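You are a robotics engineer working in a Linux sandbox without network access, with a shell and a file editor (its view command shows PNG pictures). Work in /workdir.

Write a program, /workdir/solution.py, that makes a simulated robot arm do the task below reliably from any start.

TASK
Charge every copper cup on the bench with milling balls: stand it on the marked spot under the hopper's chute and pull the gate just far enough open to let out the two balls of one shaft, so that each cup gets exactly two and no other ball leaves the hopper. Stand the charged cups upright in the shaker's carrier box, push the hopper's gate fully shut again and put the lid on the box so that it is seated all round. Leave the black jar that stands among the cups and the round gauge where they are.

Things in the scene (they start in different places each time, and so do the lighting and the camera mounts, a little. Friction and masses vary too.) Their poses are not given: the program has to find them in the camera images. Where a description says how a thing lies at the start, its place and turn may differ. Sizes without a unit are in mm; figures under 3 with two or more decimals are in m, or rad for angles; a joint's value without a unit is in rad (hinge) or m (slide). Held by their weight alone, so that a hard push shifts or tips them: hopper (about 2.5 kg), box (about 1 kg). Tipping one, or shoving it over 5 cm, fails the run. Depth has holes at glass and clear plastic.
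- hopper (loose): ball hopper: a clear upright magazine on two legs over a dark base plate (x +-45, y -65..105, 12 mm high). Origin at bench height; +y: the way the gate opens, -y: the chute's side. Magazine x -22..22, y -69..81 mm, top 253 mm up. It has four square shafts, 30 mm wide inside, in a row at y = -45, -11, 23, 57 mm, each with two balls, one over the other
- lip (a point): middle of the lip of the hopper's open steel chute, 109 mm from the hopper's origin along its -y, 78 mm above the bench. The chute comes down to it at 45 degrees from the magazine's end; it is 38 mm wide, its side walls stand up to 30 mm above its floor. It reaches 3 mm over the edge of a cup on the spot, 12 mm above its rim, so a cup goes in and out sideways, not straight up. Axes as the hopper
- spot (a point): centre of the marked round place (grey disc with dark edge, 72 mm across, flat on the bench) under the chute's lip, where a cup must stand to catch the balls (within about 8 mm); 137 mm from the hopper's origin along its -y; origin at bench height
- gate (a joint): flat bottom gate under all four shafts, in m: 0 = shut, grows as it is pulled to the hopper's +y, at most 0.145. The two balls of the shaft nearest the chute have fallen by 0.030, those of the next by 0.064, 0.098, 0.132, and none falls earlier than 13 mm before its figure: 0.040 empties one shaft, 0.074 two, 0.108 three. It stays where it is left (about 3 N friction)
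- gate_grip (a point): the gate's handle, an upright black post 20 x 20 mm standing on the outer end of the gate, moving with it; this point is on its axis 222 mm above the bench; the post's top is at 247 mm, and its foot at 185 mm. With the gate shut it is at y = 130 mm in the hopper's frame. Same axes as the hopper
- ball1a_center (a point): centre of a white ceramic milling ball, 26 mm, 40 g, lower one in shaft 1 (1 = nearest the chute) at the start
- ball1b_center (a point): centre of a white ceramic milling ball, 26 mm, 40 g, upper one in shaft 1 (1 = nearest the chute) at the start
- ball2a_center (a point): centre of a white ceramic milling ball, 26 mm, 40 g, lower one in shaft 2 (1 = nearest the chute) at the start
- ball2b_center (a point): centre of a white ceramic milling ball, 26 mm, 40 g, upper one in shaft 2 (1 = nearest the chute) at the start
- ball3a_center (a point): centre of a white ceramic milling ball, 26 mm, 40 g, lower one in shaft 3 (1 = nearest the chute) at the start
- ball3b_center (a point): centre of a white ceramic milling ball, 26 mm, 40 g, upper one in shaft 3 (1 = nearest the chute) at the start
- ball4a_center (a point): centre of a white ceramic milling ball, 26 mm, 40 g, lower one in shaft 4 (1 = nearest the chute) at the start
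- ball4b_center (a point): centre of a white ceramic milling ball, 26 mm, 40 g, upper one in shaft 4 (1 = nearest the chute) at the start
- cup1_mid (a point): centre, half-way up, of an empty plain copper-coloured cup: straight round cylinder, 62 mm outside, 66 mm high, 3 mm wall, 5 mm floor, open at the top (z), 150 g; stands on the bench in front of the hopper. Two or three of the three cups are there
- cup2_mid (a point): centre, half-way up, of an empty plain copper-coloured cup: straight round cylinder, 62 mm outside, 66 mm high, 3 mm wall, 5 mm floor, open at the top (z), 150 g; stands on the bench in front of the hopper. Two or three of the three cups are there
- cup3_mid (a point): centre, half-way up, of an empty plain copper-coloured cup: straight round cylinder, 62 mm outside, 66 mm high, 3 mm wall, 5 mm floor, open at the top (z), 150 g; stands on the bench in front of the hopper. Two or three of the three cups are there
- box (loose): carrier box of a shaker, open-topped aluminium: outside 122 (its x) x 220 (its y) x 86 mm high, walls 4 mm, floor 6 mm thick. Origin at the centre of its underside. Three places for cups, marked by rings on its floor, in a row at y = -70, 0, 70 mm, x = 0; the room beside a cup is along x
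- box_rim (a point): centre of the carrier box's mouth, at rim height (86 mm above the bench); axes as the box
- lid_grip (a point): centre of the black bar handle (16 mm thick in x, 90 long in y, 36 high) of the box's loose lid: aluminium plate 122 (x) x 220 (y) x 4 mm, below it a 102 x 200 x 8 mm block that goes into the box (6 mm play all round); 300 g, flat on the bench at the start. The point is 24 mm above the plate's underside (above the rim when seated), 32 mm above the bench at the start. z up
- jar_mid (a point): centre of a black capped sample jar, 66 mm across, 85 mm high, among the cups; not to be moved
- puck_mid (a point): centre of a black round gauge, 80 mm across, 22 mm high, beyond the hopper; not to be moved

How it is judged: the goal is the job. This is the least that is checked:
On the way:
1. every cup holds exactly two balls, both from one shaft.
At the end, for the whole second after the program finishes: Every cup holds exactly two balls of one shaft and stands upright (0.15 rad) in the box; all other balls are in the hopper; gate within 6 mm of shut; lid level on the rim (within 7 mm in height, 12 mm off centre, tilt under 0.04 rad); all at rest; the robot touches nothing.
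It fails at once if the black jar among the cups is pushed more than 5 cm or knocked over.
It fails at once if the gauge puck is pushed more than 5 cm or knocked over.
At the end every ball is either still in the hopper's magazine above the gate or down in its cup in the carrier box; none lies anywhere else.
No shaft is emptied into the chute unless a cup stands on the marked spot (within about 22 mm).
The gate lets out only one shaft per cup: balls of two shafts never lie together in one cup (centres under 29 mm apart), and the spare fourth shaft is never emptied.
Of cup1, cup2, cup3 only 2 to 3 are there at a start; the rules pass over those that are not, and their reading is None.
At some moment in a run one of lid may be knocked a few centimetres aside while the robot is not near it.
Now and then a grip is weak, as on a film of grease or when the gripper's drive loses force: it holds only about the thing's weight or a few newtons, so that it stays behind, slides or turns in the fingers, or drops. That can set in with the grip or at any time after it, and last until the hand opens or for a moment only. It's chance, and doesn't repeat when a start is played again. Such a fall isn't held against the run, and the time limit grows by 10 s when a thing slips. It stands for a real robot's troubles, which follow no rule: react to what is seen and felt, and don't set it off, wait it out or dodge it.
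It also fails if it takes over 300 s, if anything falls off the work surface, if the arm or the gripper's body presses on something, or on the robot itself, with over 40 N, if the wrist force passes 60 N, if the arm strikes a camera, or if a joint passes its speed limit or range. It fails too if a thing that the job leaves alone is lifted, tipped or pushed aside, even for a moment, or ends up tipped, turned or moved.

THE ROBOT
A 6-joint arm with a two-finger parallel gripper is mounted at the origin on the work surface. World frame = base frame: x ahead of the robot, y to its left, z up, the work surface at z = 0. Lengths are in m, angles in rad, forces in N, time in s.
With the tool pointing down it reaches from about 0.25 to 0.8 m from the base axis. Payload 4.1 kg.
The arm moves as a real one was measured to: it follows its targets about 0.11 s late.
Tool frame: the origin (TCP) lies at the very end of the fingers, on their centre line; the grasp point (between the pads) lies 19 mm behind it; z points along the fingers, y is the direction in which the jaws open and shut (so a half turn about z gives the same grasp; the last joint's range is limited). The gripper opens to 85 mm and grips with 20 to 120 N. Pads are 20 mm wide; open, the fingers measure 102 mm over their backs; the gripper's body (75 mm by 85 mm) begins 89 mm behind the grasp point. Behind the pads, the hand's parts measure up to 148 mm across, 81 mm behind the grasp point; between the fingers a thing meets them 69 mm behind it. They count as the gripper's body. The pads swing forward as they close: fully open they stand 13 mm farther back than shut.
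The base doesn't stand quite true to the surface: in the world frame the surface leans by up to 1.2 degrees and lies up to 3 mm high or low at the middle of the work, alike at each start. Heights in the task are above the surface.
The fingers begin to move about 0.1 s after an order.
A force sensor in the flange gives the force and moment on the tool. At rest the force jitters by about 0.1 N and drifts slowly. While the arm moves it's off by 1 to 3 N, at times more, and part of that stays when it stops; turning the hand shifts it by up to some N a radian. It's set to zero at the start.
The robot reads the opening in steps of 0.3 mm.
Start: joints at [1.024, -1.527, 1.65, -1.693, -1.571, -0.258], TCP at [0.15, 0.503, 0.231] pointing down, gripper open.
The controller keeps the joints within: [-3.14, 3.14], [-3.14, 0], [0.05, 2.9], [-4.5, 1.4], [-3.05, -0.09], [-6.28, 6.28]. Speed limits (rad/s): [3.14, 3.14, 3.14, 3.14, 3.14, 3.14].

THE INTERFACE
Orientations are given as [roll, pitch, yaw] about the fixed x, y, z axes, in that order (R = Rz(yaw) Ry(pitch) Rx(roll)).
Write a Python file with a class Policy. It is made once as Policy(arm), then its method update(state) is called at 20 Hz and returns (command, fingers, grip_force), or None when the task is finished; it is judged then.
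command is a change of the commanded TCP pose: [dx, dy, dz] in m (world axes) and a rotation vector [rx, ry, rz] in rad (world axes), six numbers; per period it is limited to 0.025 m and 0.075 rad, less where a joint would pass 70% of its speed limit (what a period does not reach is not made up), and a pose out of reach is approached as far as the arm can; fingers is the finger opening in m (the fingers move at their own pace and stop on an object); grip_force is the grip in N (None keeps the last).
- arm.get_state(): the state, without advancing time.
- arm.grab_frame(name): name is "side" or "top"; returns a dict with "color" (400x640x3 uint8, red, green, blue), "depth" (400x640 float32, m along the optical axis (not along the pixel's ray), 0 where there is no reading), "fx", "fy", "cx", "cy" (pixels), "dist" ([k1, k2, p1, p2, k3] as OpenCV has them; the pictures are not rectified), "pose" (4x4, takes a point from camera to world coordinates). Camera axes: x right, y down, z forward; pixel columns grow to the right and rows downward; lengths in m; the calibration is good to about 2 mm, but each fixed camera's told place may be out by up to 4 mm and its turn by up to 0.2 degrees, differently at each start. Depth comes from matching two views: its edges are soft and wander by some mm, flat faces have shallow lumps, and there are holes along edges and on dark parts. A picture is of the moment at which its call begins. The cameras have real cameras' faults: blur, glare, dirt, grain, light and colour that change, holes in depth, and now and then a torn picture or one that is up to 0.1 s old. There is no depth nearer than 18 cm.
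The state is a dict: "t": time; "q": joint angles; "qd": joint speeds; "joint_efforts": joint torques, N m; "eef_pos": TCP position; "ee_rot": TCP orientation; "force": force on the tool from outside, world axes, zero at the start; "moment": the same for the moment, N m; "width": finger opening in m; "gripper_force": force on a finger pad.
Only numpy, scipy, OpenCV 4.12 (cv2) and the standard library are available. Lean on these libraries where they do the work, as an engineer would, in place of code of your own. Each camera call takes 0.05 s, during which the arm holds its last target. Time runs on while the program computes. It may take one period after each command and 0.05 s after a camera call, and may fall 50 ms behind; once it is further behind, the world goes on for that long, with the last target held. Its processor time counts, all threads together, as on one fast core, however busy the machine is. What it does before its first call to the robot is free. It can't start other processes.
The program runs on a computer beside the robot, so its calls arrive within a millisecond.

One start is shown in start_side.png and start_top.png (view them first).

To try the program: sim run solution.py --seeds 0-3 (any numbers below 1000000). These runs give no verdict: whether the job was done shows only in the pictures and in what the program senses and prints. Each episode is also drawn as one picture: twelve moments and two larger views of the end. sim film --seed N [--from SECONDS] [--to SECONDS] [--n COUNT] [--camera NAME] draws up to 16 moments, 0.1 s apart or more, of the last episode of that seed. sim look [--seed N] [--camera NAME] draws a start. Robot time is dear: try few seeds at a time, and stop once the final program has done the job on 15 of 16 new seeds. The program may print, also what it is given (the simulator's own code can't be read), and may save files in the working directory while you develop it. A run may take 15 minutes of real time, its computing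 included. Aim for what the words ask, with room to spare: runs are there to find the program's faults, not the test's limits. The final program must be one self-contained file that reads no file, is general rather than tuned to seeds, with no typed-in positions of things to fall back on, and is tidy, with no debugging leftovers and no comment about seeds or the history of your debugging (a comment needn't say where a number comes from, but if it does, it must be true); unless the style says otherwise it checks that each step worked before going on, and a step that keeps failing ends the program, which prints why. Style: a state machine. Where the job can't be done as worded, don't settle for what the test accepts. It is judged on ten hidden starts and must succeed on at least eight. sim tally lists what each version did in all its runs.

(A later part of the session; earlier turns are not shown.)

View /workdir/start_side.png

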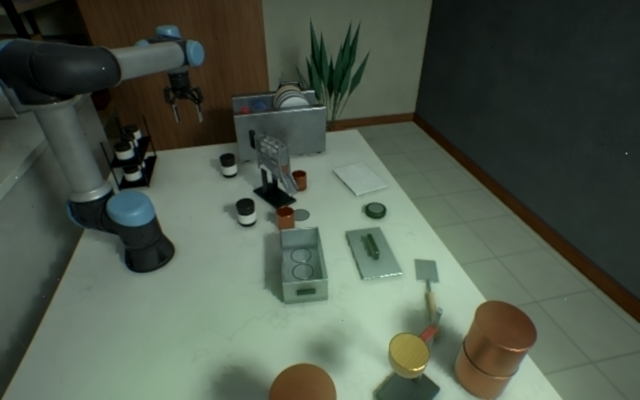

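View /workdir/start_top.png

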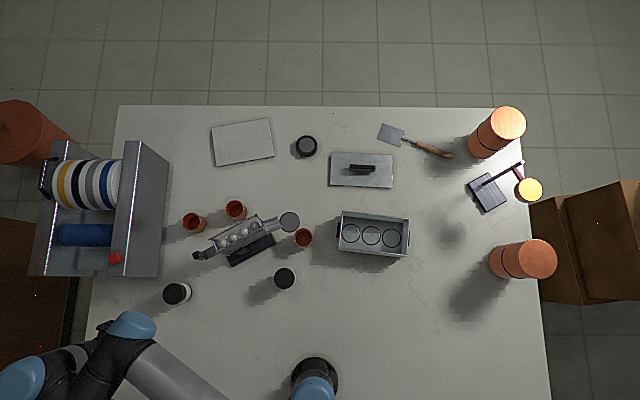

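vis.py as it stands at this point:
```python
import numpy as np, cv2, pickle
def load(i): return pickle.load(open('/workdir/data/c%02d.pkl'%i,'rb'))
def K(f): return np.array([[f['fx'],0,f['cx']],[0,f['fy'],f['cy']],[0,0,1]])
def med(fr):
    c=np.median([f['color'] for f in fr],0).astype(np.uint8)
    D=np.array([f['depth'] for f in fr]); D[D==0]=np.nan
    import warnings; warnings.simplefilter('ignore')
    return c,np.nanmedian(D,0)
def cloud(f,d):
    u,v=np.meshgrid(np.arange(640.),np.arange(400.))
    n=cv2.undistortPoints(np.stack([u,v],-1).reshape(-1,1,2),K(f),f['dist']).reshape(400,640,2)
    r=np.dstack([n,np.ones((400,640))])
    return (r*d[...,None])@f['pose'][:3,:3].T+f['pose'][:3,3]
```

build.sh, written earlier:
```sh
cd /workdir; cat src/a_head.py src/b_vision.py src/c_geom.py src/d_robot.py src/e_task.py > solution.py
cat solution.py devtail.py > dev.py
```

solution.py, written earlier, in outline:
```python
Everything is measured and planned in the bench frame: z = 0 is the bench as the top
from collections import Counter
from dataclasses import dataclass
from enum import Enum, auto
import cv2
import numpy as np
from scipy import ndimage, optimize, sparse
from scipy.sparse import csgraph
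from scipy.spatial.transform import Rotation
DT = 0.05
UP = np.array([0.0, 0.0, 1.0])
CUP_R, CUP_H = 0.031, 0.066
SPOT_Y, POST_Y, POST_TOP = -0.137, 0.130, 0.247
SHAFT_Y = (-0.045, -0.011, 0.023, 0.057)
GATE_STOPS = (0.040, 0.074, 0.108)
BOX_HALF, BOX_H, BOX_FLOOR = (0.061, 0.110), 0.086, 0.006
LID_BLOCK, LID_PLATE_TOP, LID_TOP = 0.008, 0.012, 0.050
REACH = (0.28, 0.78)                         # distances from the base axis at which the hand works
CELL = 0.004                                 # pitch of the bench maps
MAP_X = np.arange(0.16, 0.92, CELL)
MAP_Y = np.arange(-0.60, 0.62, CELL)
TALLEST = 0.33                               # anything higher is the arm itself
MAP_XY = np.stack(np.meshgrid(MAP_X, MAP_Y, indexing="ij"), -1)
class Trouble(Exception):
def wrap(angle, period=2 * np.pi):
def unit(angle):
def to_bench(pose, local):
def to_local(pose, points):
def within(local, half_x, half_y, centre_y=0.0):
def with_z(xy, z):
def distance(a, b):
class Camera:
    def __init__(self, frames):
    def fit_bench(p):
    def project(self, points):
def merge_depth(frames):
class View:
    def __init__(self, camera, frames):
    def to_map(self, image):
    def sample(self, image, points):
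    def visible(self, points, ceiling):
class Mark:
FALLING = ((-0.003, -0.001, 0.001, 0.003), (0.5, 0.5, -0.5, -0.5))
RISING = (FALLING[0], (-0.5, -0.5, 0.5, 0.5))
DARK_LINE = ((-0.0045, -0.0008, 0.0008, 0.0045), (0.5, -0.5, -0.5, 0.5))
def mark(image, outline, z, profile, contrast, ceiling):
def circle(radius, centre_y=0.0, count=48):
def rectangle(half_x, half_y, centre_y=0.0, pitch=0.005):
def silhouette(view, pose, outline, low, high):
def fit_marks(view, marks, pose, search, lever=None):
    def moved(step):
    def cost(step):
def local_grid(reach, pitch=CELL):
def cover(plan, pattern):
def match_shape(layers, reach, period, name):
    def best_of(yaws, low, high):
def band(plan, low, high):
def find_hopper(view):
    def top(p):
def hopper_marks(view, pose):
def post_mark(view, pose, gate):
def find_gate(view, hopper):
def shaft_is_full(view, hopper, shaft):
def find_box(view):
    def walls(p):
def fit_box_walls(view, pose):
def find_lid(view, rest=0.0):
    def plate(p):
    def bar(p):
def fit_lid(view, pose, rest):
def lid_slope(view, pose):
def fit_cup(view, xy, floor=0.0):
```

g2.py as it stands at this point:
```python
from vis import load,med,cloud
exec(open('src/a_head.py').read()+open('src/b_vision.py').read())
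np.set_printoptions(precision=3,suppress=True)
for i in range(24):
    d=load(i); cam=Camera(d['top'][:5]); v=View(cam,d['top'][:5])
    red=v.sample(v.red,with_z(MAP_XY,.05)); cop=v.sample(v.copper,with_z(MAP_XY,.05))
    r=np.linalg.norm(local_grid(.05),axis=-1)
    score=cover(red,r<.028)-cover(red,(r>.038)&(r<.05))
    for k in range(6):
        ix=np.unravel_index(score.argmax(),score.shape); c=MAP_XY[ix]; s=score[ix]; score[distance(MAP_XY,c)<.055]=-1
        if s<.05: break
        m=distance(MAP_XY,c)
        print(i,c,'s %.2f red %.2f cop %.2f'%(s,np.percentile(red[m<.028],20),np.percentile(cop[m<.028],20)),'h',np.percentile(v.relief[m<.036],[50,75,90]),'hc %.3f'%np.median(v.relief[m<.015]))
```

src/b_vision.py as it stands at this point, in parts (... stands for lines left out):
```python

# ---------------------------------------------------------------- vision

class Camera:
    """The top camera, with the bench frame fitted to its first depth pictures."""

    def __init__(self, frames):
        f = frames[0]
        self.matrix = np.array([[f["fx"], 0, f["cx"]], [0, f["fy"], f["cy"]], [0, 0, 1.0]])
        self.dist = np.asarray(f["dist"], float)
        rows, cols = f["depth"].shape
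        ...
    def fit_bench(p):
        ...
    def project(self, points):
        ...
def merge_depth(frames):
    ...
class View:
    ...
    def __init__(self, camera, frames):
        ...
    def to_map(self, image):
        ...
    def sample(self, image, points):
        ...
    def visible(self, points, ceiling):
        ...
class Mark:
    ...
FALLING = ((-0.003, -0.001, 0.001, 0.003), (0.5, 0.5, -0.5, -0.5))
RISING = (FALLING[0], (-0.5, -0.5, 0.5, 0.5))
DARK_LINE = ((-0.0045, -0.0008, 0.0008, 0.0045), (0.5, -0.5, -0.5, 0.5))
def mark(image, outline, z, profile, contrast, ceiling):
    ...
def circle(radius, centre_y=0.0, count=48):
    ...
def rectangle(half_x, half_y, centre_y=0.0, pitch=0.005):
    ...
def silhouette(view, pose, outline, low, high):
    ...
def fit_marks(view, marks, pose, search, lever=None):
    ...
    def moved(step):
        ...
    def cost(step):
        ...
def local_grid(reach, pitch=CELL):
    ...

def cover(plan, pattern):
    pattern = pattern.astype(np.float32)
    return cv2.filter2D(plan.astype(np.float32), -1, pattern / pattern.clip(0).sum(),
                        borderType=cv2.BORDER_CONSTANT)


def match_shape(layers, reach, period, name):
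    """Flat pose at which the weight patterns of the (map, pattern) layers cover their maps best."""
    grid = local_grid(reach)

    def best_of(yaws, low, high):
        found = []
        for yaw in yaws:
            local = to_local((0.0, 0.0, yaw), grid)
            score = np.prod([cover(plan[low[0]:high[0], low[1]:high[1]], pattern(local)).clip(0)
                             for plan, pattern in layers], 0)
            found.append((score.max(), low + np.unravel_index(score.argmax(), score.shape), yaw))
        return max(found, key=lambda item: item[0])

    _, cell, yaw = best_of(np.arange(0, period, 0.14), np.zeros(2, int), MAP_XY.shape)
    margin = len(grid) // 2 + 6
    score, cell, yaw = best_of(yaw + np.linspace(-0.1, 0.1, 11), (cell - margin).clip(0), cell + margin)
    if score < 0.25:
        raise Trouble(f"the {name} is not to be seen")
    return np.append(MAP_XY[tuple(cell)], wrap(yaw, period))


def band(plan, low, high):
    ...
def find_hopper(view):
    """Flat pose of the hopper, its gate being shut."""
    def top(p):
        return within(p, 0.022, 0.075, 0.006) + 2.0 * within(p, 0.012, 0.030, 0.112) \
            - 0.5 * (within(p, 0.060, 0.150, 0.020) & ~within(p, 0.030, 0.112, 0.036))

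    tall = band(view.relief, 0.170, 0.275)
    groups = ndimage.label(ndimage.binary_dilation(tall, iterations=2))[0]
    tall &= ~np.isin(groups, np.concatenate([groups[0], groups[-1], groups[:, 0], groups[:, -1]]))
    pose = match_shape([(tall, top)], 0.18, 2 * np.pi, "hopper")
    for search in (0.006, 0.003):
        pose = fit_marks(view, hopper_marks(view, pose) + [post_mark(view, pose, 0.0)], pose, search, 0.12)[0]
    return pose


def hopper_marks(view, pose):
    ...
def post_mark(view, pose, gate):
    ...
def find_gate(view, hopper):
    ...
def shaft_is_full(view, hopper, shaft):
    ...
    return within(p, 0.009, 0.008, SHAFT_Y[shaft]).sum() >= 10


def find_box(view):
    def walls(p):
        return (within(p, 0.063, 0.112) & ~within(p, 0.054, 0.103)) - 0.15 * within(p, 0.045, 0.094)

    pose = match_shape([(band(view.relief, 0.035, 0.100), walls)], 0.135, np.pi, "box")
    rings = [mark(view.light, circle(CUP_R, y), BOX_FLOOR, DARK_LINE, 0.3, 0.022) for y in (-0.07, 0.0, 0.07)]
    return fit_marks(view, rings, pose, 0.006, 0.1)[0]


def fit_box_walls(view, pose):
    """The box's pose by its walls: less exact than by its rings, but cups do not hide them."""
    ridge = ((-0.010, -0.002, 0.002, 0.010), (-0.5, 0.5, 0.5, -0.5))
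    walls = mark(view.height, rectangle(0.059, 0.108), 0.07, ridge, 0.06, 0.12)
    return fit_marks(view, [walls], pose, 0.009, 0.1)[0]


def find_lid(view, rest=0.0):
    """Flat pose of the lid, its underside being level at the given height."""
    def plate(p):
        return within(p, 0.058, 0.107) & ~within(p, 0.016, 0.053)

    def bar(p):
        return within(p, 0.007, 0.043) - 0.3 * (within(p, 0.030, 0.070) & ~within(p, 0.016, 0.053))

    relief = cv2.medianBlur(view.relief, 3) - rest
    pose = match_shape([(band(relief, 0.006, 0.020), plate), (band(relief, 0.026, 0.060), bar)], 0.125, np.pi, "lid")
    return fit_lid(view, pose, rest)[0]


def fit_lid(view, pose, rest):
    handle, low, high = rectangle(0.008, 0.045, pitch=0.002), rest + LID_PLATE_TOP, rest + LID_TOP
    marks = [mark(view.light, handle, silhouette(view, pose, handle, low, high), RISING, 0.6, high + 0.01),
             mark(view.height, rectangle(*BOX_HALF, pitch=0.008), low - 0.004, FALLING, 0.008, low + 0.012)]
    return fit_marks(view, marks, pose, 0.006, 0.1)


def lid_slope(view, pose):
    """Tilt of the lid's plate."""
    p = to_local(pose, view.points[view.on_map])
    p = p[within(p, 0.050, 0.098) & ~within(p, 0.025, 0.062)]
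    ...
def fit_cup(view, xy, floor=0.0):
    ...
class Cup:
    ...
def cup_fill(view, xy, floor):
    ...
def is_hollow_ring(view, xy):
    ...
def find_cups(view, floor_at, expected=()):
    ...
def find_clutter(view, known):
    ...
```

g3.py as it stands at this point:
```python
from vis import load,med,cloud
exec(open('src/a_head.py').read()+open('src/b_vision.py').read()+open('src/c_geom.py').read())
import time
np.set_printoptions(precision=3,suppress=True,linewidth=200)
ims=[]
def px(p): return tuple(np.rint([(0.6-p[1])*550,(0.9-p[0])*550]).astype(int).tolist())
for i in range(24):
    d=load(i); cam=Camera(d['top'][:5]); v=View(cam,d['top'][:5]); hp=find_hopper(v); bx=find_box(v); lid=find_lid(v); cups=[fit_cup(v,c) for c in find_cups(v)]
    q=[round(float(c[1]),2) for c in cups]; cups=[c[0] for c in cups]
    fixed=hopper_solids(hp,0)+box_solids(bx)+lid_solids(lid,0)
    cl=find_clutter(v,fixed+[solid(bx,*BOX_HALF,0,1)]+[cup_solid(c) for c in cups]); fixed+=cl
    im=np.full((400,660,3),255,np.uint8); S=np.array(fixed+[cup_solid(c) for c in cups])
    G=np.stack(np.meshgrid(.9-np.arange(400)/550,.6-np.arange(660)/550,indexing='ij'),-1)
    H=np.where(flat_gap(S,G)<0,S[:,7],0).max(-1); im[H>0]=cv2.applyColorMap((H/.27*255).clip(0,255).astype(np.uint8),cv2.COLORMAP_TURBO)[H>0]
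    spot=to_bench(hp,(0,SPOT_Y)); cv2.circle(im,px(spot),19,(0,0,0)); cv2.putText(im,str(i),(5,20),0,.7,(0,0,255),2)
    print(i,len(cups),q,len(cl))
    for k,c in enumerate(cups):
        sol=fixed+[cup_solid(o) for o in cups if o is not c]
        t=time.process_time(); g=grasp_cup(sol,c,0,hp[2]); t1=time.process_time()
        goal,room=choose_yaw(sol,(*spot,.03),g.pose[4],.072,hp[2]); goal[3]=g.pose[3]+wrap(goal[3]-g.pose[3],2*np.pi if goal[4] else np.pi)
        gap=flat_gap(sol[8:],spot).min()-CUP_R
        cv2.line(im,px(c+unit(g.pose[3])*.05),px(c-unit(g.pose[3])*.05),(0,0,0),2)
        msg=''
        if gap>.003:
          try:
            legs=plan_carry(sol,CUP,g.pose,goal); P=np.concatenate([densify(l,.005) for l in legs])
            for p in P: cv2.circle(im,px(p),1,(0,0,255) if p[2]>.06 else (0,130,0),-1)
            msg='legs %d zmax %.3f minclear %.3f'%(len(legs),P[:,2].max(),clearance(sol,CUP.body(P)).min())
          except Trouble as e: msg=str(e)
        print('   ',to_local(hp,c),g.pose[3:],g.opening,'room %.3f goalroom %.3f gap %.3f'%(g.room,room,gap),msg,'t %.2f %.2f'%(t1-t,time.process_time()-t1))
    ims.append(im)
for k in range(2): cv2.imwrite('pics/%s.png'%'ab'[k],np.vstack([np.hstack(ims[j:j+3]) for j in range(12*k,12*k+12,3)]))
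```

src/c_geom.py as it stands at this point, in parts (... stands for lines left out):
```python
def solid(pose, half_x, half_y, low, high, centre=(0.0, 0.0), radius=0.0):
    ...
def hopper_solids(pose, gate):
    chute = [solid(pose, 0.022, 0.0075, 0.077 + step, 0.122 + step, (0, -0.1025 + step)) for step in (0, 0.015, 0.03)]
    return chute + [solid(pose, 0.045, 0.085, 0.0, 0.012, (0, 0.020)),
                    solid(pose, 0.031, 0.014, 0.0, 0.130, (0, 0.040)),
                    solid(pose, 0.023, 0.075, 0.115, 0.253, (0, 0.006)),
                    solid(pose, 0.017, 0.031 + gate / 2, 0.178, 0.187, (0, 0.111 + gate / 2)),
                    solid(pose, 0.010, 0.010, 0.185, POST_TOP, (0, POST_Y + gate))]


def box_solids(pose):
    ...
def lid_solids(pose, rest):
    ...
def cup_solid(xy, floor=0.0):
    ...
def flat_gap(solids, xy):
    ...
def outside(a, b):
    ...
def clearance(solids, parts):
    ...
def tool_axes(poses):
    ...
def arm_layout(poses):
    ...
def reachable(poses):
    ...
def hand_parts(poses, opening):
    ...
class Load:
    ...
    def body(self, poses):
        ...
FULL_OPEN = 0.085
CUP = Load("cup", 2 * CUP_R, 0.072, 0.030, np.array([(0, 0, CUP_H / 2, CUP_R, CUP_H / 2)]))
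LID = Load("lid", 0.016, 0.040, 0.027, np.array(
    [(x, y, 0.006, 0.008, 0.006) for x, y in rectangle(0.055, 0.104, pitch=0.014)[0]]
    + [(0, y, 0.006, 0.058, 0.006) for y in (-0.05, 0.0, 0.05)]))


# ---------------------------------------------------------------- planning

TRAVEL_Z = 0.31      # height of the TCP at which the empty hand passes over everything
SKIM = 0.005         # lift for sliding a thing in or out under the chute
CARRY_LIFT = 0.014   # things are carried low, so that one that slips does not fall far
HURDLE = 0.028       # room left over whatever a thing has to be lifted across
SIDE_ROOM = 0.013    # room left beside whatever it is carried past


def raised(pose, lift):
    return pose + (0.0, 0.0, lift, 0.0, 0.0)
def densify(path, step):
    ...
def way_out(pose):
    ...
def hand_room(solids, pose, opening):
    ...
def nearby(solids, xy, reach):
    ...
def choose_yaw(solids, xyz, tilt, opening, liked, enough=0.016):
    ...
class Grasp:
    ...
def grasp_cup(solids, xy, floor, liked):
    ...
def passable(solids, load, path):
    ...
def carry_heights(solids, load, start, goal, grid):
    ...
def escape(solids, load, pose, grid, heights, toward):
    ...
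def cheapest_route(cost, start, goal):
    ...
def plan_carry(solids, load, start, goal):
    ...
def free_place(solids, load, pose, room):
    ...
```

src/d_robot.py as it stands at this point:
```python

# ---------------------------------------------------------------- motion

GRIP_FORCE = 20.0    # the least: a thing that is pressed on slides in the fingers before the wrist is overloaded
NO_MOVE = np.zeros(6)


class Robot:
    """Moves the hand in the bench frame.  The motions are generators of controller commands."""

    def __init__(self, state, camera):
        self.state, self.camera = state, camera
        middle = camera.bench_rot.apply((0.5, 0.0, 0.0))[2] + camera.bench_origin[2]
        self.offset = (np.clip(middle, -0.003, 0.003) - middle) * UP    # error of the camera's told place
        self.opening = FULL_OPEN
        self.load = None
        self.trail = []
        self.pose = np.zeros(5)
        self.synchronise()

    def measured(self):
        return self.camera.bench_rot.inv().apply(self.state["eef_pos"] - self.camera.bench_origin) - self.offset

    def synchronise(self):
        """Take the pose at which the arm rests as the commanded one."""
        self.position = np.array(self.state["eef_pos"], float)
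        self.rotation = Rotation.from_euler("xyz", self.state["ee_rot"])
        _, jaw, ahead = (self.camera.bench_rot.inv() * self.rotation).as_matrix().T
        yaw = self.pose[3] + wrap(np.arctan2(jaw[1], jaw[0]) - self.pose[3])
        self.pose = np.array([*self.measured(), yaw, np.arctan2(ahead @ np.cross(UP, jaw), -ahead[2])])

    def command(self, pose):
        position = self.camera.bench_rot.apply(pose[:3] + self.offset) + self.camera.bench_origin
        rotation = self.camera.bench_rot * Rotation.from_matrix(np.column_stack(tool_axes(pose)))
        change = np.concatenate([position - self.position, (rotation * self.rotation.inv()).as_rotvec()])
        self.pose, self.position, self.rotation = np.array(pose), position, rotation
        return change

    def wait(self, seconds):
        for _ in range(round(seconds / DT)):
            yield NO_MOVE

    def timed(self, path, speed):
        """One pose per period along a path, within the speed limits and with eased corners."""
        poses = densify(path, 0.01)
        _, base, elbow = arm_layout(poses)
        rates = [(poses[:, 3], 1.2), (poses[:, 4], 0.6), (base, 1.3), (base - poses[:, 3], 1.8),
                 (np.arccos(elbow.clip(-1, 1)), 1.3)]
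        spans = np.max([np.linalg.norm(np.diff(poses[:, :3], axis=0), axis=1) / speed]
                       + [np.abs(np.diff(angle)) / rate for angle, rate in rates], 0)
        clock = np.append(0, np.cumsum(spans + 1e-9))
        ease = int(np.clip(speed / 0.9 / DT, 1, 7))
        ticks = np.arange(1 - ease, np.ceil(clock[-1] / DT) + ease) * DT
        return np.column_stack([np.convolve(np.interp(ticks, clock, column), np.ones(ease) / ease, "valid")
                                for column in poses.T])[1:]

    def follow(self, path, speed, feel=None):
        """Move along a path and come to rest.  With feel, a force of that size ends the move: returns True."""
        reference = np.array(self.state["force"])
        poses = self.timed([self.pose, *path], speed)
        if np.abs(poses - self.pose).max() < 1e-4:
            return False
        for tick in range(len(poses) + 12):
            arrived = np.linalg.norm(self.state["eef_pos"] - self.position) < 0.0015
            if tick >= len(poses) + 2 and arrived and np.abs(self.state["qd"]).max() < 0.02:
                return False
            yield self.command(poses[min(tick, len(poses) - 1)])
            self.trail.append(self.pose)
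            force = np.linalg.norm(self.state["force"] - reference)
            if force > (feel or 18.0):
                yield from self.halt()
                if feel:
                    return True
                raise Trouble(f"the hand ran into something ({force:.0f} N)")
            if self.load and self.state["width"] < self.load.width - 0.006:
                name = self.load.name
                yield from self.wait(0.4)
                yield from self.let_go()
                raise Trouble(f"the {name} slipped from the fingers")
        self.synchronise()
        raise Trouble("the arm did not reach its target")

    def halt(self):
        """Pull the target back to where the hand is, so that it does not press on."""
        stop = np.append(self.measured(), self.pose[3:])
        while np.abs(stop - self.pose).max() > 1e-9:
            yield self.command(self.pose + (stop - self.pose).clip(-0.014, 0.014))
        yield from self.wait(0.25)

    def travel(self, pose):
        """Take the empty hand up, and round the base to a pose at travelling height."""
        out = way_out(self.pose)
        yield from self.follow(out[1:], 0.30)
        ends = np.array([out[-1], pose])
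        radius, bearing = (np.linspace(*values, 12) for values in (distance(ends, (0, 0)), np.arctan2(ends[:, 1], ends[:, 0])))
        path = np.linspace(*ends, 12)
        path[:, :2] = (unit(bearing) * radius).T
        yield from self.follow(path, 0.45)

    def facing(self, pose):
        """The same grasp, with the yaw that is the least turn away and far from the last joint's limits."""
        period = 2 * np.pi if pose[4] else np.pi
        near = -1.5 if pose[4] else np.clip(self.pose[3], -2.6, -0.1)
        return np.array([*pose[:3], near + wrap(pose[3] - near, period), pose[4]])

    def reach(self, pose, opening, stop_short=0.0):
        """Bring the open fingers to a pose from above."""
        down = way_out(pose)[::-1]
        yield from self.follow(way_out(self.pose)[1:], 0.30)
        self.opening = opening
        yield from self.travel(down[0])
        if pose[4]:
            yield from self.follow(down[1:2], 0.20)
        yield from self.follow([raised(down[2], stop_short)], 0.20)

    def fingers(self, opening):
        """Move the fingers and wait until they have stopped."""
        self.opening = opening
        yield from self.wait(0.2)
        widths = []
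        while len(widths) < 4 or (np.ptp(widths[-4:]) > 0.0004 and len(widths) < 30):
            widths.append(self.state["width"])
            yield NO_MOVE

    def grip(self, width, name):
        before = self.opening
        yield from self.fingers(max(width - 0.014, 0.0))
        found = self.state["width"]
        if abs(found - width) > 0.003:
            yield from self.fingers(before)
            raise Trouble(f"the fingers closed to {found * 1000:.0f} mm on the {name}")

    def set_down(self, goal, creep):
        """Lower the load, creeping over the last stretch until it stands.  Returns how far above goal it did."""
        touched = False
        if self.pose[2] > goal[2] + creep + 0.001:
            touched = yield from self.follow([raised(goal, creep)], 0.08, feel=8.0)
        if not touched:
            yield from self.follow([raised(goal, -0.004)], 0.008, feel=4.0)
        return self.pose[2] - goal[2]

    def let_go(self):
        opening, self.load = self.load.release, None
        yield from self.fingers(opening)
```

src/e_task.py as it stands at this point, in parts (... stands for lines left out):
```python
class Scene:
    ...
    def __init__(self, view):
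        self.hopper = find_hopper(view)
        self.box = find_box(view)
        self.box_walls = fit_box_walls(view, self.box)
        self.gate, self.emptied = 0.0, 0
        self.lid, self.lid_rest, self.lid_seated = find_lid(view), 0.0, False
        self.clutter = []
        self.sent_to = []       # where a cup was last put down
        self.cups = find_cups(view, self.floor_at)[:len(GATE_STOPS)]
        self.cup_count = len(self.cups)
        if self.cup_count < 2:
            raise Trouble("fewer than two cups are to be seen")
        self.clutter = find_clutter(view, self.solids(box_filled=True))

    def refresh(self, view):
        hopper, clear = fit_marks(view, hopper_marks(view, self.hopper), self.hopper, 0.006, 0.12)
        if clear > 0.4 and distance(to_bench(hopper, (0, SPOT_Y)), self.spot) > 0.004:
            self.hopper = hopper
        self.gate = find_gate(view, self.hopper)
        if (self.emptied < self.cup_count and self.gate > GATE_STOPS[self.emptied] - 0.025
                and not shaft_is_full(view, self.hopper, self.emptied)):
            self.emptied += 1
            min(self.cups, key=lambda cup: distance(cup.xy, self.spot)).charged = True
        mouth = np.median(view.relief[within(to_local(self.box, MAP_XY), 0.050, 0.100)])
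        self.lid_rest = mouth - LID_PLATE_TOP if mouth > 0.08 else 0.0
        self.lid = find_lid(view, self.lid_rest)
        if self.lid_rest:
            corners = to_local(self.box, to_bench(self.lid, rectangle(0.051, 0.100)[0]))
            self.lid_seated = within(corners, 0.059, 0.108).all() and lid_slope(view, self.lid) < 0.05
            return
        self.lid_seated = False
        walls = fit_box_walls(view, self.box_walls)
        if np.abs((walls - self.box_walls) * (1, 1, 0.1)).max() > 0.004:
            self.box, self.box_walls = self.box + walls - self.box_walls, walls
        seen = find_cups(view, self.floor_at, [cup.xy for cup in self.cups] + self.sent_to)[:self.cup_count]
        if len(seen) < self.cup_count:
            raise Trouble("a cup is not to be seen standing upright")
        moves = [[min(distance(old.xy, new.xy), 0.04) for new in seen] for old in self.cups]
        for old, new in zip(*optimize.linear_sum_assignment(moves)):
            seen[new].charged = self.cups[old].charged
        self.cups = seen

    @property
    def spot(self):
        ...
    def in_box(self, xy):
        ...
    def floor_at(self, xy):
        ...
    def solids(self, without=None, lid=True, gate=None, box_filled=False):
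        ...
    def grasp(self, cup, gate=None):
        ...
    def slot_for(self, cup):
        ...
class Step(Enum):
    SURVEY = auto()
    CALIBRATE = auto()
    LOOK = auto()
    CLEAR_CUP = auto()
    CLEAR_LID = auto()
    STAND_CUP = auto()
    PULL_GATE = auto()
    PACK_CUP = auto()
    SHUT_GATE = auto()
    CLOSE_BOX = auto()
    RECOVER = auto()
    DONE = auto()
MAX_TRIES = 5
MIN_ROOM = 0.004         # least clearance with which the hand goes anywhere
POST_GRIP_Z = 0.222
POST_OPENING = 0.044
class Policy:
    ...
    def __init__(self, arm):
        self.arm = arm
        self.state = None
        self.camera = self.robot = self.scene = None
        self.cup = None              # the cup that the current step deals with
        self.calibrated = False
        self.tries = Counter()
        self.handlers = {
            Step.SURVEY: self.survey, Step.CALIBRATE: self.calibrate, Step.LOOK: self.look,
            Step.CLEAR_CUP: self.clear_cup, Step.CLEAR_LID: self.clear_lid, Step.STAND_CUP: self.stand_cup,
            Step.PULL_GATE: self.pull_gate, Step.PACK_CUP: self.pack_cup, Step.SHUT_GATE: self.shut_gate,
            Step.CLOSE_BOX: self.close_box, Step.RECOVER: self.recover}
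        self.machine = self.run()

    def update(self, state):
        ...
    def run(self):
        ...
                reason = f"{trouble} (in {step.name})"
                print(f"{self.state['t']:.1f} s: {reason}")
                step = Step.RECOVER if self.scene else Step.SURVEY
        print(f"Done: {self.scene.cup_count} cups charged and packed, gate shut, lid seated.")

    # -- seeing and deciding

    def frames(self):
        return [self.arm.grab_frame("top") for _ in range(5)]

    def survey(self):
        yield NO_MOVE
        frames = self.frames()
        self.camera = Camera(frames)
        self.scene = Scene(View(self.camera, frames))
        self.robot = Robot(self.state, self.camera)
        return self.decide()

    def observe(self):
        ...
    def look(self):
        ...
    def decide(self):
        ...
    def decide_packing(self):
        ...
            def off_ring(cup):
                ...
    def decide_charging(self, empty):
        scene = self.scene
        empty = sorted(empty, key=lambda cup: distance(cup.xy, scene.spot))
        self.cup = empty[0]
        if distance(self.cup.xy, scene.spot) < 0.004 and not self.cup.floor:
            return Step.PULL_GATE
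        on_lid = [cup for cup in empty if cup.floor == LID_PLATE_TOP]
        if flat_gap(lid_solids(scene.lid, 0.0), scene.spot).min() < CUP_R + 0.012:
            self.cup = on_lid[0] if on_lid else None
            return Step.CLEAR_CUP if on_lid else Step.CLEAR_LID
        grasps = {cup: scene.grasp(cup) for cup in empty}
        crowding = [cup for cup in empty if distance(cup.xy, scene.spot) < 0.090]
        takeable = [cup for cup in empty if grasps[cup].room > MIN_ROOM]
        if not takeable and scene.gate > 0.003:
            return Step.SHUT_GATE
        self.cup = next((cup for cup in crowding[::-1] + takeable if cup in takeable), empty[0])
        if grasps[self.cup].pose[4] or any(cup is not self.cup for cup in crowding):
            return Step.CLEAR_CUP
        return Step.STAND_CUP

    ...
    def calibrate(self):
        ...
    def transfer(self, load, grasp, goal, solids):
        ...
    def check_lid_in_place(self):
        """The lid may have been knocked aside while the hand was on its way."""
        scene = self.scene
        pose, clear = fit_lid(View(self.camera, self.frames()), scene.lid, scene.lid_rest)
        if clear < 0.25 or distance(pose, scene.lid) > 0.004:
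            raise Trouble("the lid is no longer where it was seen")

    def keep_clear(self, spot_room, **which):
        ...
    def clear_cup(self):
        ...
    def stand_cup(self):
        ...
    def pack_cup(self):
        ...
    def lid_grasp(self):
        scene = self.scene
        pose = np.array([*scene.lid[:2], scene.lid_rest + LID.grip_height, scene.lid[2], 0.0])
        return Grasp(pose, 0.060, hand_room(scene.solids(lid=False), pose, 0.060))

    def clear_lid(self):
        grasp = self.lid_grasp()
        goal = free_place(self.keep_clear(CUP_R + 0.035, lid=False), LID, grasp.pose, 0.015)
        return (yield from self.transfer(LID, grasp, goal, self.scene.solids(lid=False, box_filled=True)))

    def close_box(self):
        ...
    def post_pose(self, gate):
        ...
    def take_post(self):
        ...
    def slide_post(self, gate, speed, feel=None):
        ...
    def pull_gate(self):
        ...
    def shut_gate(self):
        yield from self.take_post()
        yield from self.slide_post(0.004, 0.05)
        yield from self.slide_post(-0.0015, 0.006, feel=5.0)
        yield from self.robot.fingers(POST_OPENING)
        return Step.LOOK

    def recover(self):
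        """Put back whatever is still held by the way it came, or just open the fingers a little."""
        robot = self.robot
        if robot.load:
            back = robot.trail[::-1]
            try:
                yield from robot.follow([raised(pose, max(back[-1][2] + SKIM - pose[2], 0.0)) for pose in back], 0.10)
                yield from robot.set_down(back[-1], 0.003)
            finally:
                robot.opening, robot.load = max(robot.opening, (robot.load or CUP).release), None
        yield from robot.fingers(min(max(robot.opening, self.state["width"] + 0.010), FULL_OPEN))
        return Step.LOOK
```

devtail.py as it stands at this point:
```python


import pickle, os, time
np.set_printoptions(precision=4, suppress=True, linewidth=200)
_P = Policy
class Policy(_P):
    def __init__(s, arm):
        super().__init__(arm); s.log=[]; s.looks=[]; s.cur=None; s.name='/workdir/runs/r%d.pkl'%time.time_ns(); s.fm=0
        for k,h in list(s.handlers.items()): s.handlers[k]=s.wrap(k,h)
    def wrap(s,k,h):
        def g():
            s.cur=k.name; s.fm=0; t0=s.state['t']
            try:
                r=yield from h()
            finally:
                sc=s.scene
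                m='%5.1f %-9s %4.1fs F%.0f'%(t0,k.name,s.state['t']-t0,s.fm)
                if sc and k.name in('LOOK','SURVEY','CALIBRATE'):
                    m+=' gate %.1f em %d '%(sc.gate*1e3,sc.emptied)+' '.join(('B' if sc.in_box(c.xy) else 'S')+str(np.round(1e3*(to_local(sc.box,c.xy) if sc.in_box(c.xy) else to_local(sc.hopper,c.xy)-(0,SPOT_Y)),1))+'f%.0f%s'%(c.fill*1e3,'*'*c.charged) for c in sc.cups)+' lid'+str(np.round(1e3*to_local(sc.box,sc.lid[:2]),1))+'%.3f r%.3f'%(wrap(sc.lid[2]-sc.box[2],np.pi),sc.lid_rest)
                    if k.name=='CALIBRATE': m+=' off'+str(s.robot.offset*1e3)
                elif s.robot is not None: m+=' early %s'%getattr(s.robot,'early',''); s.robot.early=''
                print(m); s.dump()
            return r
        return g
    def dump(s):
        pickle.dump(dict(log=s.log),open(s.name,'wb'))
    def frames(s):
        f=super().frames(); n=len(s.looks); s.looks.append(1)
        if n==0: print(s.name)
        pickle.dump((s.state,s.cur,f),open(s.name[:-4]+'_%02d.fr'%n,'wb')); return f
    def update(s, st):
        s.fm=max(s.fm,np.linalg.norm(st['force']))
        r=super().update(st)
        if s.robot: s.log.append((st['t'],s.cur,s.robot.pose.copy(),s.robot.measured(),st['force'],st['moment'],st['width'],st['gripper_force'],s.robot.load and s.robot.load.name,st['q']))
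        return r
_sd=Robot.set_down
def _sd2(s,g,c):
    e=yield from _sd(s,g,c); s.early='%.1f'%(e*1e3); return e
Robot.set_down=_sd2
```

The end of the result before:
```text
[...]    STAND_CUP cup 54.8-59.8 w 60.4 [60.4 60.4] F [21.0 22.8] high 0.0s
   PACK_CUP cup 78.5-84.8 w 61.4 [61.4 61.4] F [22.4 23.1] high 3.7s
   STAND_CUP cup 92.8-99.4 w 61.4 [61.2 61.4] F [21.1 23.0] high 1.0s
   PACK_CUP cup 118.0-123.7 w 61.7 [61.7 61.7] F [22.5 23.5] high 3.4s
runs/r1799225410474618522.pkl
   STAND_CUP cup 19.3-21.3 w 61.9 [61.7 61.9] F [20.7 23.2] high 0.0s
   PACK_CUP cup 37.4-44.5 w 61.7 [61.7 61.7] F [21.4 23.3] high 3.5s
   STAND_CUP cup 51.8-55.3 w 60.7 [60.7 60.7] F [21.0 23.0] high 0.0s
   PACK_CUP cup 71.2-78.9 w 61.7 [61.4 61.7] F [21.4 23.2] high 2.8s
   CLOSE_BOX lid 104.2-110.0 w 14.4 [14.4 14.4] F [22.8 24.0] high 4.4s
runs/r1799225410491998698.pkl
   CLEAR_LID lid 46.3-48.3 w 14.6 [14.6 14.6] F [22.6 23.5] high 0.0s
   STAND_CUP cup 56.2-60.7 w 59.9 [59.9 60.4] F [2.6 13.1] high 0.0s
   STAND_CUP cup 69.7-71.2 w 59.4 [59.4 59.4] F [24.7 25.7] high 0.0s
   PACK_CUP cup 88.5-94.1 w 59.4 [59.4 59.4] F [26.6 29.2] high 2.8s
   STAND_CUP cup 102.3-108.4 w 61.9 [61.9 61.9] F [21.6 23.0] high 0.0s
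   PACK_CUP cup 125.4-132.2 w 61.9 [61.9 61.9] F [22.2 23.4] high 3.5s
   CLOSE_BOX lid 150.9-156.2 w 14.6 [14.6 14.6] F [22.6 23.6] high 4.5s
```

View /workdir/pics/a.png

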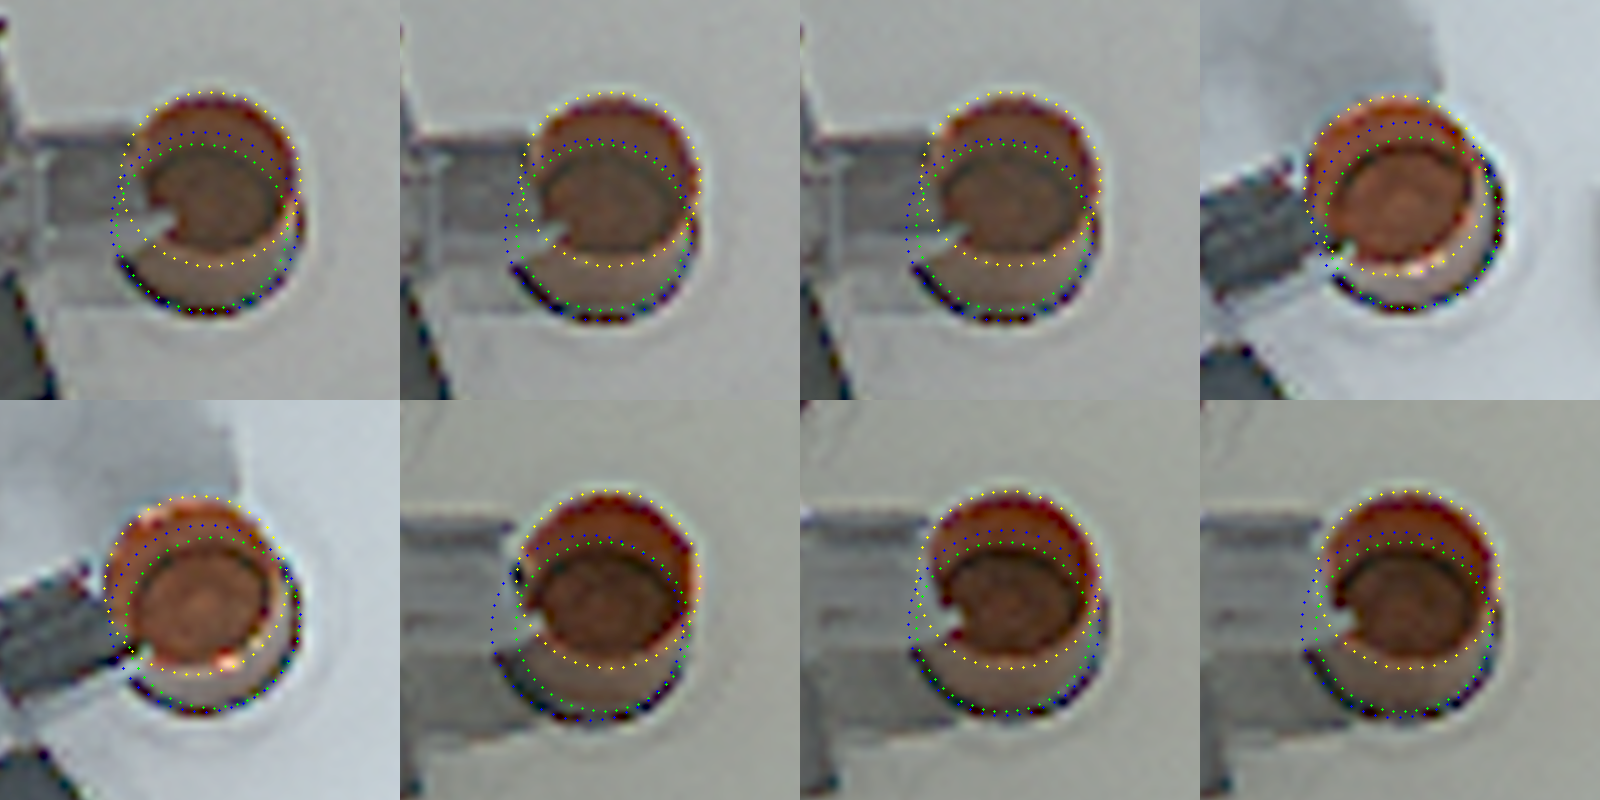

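```bash
cd /workdir; python3 - <<'E'
def ed(f,*pairs):
    s=open(f).read()
    for a,b in pairs:
        assert a in s,(f,a); s=s.replace(a,b)
    open(f,'w').write(s)
ed('src/b_vision.py',
('"""The top camera, with','"""A fixed camera, with'),
("def match_shape(layers, reach, period, name):","def match_shape(layers, reach, period):"),
('''"""Flat pose at which the weight patterns of the (map, pattern) layers cover their maps best."""''','''"""Flat pose at which the weight patterns of the (map, pattern) layers cover their maps best, and how well."""'''),
('''    if score < 0.25:
        raise Trouble(f"the {name} is not to be seen")
    return np.append(MAP_XY[tuple(cell)], wrap(yaw, period))
''','''    return np.append(MAP_XY[tuple(cell)], wrap(yaw, period)), score


def require_seen(score, name):
    if score < 0.25:
        raise Trouble(f"the {name} is not to be seen")
'''),
('''    pose = match_shape([(tall, top)], 0.18, 2 * np.pi, "hopper")
''','''    pose, score = match_shape([(tall, top)], 0.18, 2 * np.pi)
    require_seen(score, "hopper")
'''),
('''    pose = match_shape([(band(view.relief, 0.035, 0.100), walls)], 0.135, np.pi, "box")
''','''    pose, score = match_shape([(band(view.relief, 0.035, 0.100), walls)], 0.135, np.pi)
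    require_seen(score, "box")
'''),
('''def find_lid(view, rest=0.0):
    """Flat pose of the lid, its underside being level at the given height."""''','''def find_lid(view):
    """Flat pose of the lid and the height of its underside: on the bench or on the box."""'''),
('''    relief = cv2.medianBlur(view.relief, 3) - rest
    pose = match_shape([(band(relief, 0.006, 0.020), plate), (band(relief, 0.026, 0.060), bar)], 0.125, np.pi, "lid")
    return fit_lid(view, pose, rest)[0]


def fit_lid(view, pose, rest):''','''    relief = cv2.medianBlur(view.relief, 3)
    found = [(*match_shape([(band(relief - rest, low, 0.020), plate), (band(relief - rest, 0.026, 0.065), bar)],
                           0.125, np.pi), rest) for rest, low in ((0.0, 0.006), (BOX_H - 0.004, 0.0))]
    pose, score, rest = max(found, key=lambda item: item[1])
    require_seen(score, "lid")
    if rest:
        rest = np.median(relief[plate(to_local(pose, MAP_XY))]) - LID_PLATE_TOP
    return fit_lid(view, pose, rest, 0.006)[0], rest


def fit_lid(view, pose, rest, search):'''),
("    return fit_marks(view, marks, pose, 0.006, 0.1)\n","    return fit_marks(view, marks, pose, search, 0.1)\n"))
ed('src/c_geom.py',
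("    return chute + [solid(pose, 0.045,","    return chute + [solid(pose, 0.022, 0.007, 0.082, 0.110, (0, -0.117)),\n                    solid(pose, 0.045,"),
("CARRY_LIFT = 0.014","CARRY_LIFT = 0.016"))
ed('src/d_robot.py',
('''        reference = np.array(self.state["force"])
''','''        forces = [np.array(self.state["force"])]
'''),
('''            force = np.linalg.norm(self.state["force"] - reference)
            if force > (feel or 18.0):''','''            forces.append(np.array(self.state["force"]))
            force = np.linalg.norm(forces[-1] - forces[0 if feel else max(-7, -len(forces))])   # the zero drifts as the hand turns
            if force > (feel or 14.0):'''),
('''            if self.load and self.state["width"] < self.load.width - 0.006:
                name = self.load.name
                yield from self.wait(0.4)
                yield from self.let_go()
                raise Trouble(f"the {name} slipped from the fingers")
''','''            if self.load:
                yield from self.check_hold(may_stop=not feel)
'''),
('''    def halt(self):''','''    def check_hold(self, may_stop):
        """Stop if the load is gone, or if the grip has gone weak while the load can still be put down."""
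        load = self.load
        if self.state["width"] < load.width - 0.007:
            yield from self.halt()
            yield from self.let_go()
            raise Trouble(f"the {load.name} slipped from the fingers")
        if may_stop and self.state["gripper_force"] < 0.4 * GRIP_FORCE and self.pose[2] < load.grip_height + 0.06:
            yield from self.halt()
            raise Trouble(f"the grip on the {load.name} went weak")

    def halt(self):'''),
("if abs(found - width) > 0.003:","if abs(found - width) > 0.005:"),
('''    def let_go(self):''','''    def put_back(self):
        """Take the load back along its trail to the last place where it was low, and put it down there."""
        start, resting = self.trail[0], self.load.grip_height
        back = []
        for pose in [self.pose] + self.trail[::-1]:
            if pose[2] <= self.pose[2] + 0.002 or back and back[-1][2] > resting + CARRY_LIFT + 0.002:
                back.append(pose)
            if pose[2] < resting + CARRY_LIFT + 0.002:
                break
        yield from self.follow(back, 0.10, feel=10.0)
        yield from self.set_down(np.array([*self.pose[:2], resting, *self.pose[3:]]), 0.003)
        yield from self.let_go()

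    def let_go(self):'''))
E
python3 - <<'E'
s=open('/workdir/src/d_robot.py').read()
a=s.index("    def put_back"); b=s.index("    def let_go")
s=s[:a]+'''    def put_back(self):
        """Take the load back along its trail to the last place where it was low, and put it down there."""
        trail, resting = np.array([*self.trail, self.pose]), self.load.grip_height
        low = np.flatnonzero(trail[:, 2] < resting + CARRY_LIFT + 0.002)
        back = trail[low[-1] if len(low) else 0:][::-1]
        place = back[-1].copy()
        place[2] = trail[0, 2] if distance(place, trail[0]) < 0.002 else resting
        back[:, 2] = back[:, 2].clip(place[2] + 0.003)
        yield from self.follow(back, 0.10, feel=10.0)
        yield from self.set_down(np.array([*self.pose[:2], place[2], *self.pose[3:]]), 0.003)
        yield from self.let_go()

'''+s[b:]
open('/workdir/src/d_robot.py','w').write(s)
def ed(f,*pairs):
    s=open(f).read()
    for a,b in pairs:
        assert a in s,(f,a); s=s.replace(a,b)
    open(f,'w').write(s)
s=open('/workdir/src/e_task.py').read()
s=s[:s.index("    def recover(self)")]+'''    def recover(self):
        """Put down whatever is still held, and make sure that the fingers are free."""
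        robot = self.robot
        if robot.load:
            yield from robot.put_back()
        yield from robot.fingers(min(max(robot.opening, self.state["width"] + 0.010 * (self.state["gripper_force"] > 1)), FULL_OPEN))
        return Step.LOOK
'''
open('/workdir/src/e_task.py','w').write(s)
ed('/workdir/src/e_task.py',
("        self.lid, self.lid_rest, self.lid_seated = find_lid(view), 0.0, False\n","        self.lid, self.lid_rest = find_lid(view)\n        self.lid_seated = False\n"),
('''        mouth = np.median(view.relief[within(to_local(self.box, MAP_XY), 0.050, 0.100)])
        self.lid_rest = mouth - LID_PLATE_TOP if mouth > 0.08 else 0.0
        self.lid = find_lid(view, self.lid_rest)
''','''        self.lid, self.lid_rest = find_lid(view)
'''),
("        self.cups = seen\n",'''        self.cups = seen
        if any(cup.charged and cup.fill < 0.0125 for cup in seen):
            raise Trouble("a cup that should hold two balls does not")
'''),
('''    def frames(self):
        return [self.arm.grab_frame("top") for _ in range(5)]
''','''    def frames(self, name="top"):
        return [self.arm.grab_frame(name) for _ in range(5)]
'''),
('''        frames = self.frames()
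        self.camera = Camera(frames)
        self.scene = Scene(View(self.camera, frames))
        self.robot = Robot(self.state, self.camera)
''','''        top, side = self.frames(), self.frames("side")
        self.camera, self.side_camera = Camera(top), Camera(side)
        scene = Scene(View(self.camera, top))
        self.side_shift = fit_lid(View(self.side_camera, side), scene.lid, 0.0, 0.012)[0] - scene.lid
        self.scene, self.robot = scene, Robot(self.state, self.camera)
'''),
("        self.camera = self.robot = self.scene = None\n","        self.camera = self.side_camera = self.robot = self.scene = None\n        self.side_shift = None       # from where the top camera sees the lid to where the side camera does\n        self.lid_alarm = False\n"),
('''        """The lid may have been knocked aside while the hand was on its way."""
        scene = self.scene
        pose, clear = fit_lid(View(self.camera, self.frames()), scene.lid, scene.lid_rest)
        if clear < 0.25 or distance(pose, scene.lid) > 0.004:
            raise''','''        """The lid may have been knocked aside while the hand, which now hides it from above, was on its way.

        A second alarm in a row is put down to the side camera's poorer view."""
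        scene = self.scene
        expected = scene.lid + self.side_shift
        pose, clear = fit_lid(View(self.side_camera, self.frames("side")), expected, scene.lid_rest, 0.009)
        print("   side",clear,(pose-expected)*1e3,self.side_shift*1e3)
        self.lid_alarm = not self.lid_alarm and (clear < 0.25 or distance(pose, expected) > 0.008)
        if self.lid_alarm:
            raise'''),
("distance(self.cup.xy, scene.spot) < 0.004 and","distance(self.cup.xy, scene.spot) < 0.005 and"),
('''        if flat_gap(lid_solids(scene.lid, 0.0), scene.spot).min() < CUP_R + 0.012:''','''        wanted_gap = 0.010 if self.tries[Step.CLEAR_LID, scene.emptied] else 0.035
        if flat_gap(lid_solids(scene.lid, 0.0), scene.spot).min() < CUP_R + wanted_gap:'''),
("self.keep_clear(CUP_R + 0.035, lid=False)","self.keep_clear(CUP_R + 0.040, lid=False)"),
("return Grasp(pose, 0.060, hand_room(scene.solids(lid=False), pose, 0.060))","return Grasp(pose, 0.070, hand_room(scene.solids(lid=False), pose, 0.070))"))
ed('/workdir/devtail.py',("def frames(s):\n        f=super().frames();","def frames(s,name='top'):\n        f=super().frames(name);"),("'_%02d.fr'%n","'_%02d.%s'%(n,'fr' if name=='top' else 'sd')"))
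E
bash build.sh
cat > g6.py <<'E'
from vis import load
from solution import *
np.set_printoptions(precision=1,suppress=True,linewidth=200)
for i in range(24):
    d=load(i); cam=Camera(d['top'][:5]); v=View(cam,d['top'][:5]); lid,rest=find_lid(v); c2=Camera(d['side'][:5]); v2=View(c2,d['side'][:5])
    p,c=fit_lid(v2,lid,0,.012); v3=View(c2,d['side'][3:]); o=[]
    for sh in ((0,0),(.025,0),(0,.025),(-.03,-.03)):
        q,c3=fit_lid(v3,p+(*sh,0),0,.009); o.append('%.2f/%.0f'%(c3,1e3*distance(q,p+(*sh,0))))
    print(i,rest,(p-lid)*1e3,round(c,2),o)
E
python3 g6.py
cat dev.py - > exp2.py <<'E'
def probe(self):
    r=self.robot; sc=self.scene; cup=sc.cups[0]; g=sc.grasp(cup); p=r.facing(g.pose)
    for speed in (.08,.16):
        yield from r.reach(raised(p,.018),FULL_OPEN); yield from r.grip(.062,'cup'); r.load=CUP
        yield from r.follow([raised(p,.07)],.16)
        s0=self.state['force'].copy(); n=len(self.log)
        yield from r.follow([raised(p,.003)],speed,feel=8)
        print(speed,r.pose[2],[np.round(l[4]-s0).tolist() for l in self.log[n:][-9:]])
        yield from r.let_go()
    return Step.DONE
Policy.calibrate=probe
E
sim run exp2.py --seeds 5
```

```text
0 0.0 [-2.7  4.  43. ] 0.35 ['0.35/0', '0.28/25', '0.28/11', '0.28/22']
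1 0.0 [ 4.7 -8.2 -9.5] 0.34 ['0.34/2', '0.33/25', '0.33/21', '0.06/17']
2 0.0 [ -0.5   0.2 -13.4] 0.38 ['0.38/0', '0.37/26', '0.38/25', '0.31/24']
3 0.0 [1.4 5.6 5.9] 0.36 ['0.35/1', '0.13/4', '0.35/26', '0.05/11']
4 0.0 [ -1.5  -0.4 -11.5] 0.29 ['0.30/3', '0.30/26', '0.30/22', '0.06/19']
5 0.0 [2.9 0.6 6.3] 0.29 ['0.29/1', '0.20/24', '0.21/12', '0.29/42']
6 0.0 [ 1.4  1.2 33.6] 0.29 ['0.29/1', '0.18/10', '0.30/25', '0.10/21']
7 0.0 [-0.9  1.2  6.2] 0.35 ['0.34/1', '0.34/25', '0.34/24', '0.01/12']
8 0.0 [ 0.1 -3.5 -8.5] 0.41 ['0.40/0', '0.04/6', '0.40/25', '0.40/43']
9 0.0 [-8.   4.5 17.9] 0.37 ['0.37/1', '0.37/24', '0.37/24', '0.05/9']
10 0.0 [ 0.2  5.5 11.6] 0.32 ['0.32/1', '0.20/18', '0.14/14', '0.10/16']
11 0.0 [  6.3  -2.4 -26.2] 0.35 ['0.34/5', '0.34/26', '0.34/20', '0.04/9']
12 0.0 [-3.2 -3.7 -6.2] 0.32 ['0.32/2', '0.32/24', '0.19/18', '0.22/14']
13 0.0 [-3.2 -3.1 -6.7] 0.41 ['0.42/0', '0.42/25', '0.41/25', '0.31/16']
14 0.0 [  6.8   0.9 -34.5] 0.25 ['0.25/0', '0.12/21', '0.25/24', '0.16/22']
15 0.0 [ -0.5   0.9 -14.9] 0.29 ['0.29/1', '0.29/25', '0.29/26', '0.06/14']
16 0.0 [  3.1   5.8 -12.1] 0.29 ['0.29/0', '0.29/25', '0.29/25', '0.17/19']
17 0.0 [ 5.7 -7.5 31.8] 0.33 ['0.33/1', '0.21/11', '0.10/10', '0.20/16']
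18 0.0 [-5.1 -0.9 -9.3] 0.24 ['0.24/1', '0.24/21', '0.24/24', '0.07/13']
19 0.0 [  3.3  -0.5 -21.8] 0.3 ['0.30/2', '0.10/12', '0.30/24', '0.09/14']
20 0.0 [  4.1   2.3 -18.9] 0.34 ['0.35/1', '0.24/14', '0.09/11', '0.21/12']
21 0.0 [-5.2 -2.8  4.2] 0.26 ['0.25/1', '0.18/28', '0.25/23', '0.03/12']
22 0.0 [ 0.2  5.3 29.6] 0.31 ['0.30/7', '0.19/13', '0.08/11', '0.07/9']
23 0.0 [-10.    4.   24.9] 0.32 ['0.32/0', '0.32/25', '0.32/25', '0.02/11']
seed 5: ran (15.71 s, 1.36 s of it while the program computed)
  peaks (forces smoothed over 0.04 s; joint_speed as a share of its limit): {'wrist_N': 53.81, 'joint_speed': 0.34}
  printed:
    /workdir/runs/r1799225763099786834.pkl
      0.0 SURVEY     0.1s F0 gate 0.0 em 0 S[-112.2  -72.9]f5 S[-113.4   85.3]f2 lid[172.9  22.4]-0.201 r0.000
    0.08 0.048273401763136735 [[-0.0, -0.0, 1.0], [-1.0, -1.0, 1.0], [-0.0, 1.0, 0.0], [-7.0, 2.0, 29.0], [-7.0, 1.0, 56.0], [5.0, -2.0, 14.0], [0.0, 0.0, 3.0], [0.0, -0.0, 0.0], [0.0, 0.0, 0.0]]
    0.16 0.04598992821614403 [[-0.0, 0.0, 2.0], [-1.0, 0.0, 2.0], [-0.0, -0.0, 1.0], [-10.0, 3.0, 58.0], [-8.0, 2.0, 62.0], [2.0, -0.0, 6.0], [-0.0, 0.0, 1.0], [0.0, -0.0, 2.0], [-0.0, 0.0, 2.0]]
      0.1 CALIBRATE 14.4s F60 gate 0.0 em 0 S[-112.2  -72.9]f5 S[-113.4   85.3]f2 lid[172.9  22.4]-0.201 r0.000 off[0. 0. 0.]
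    Done: 2 cups charged and packed, gate shut, lid seated.
seed 5 drawn, picture: /workdir/pics/film_29_5.png
1 run
```

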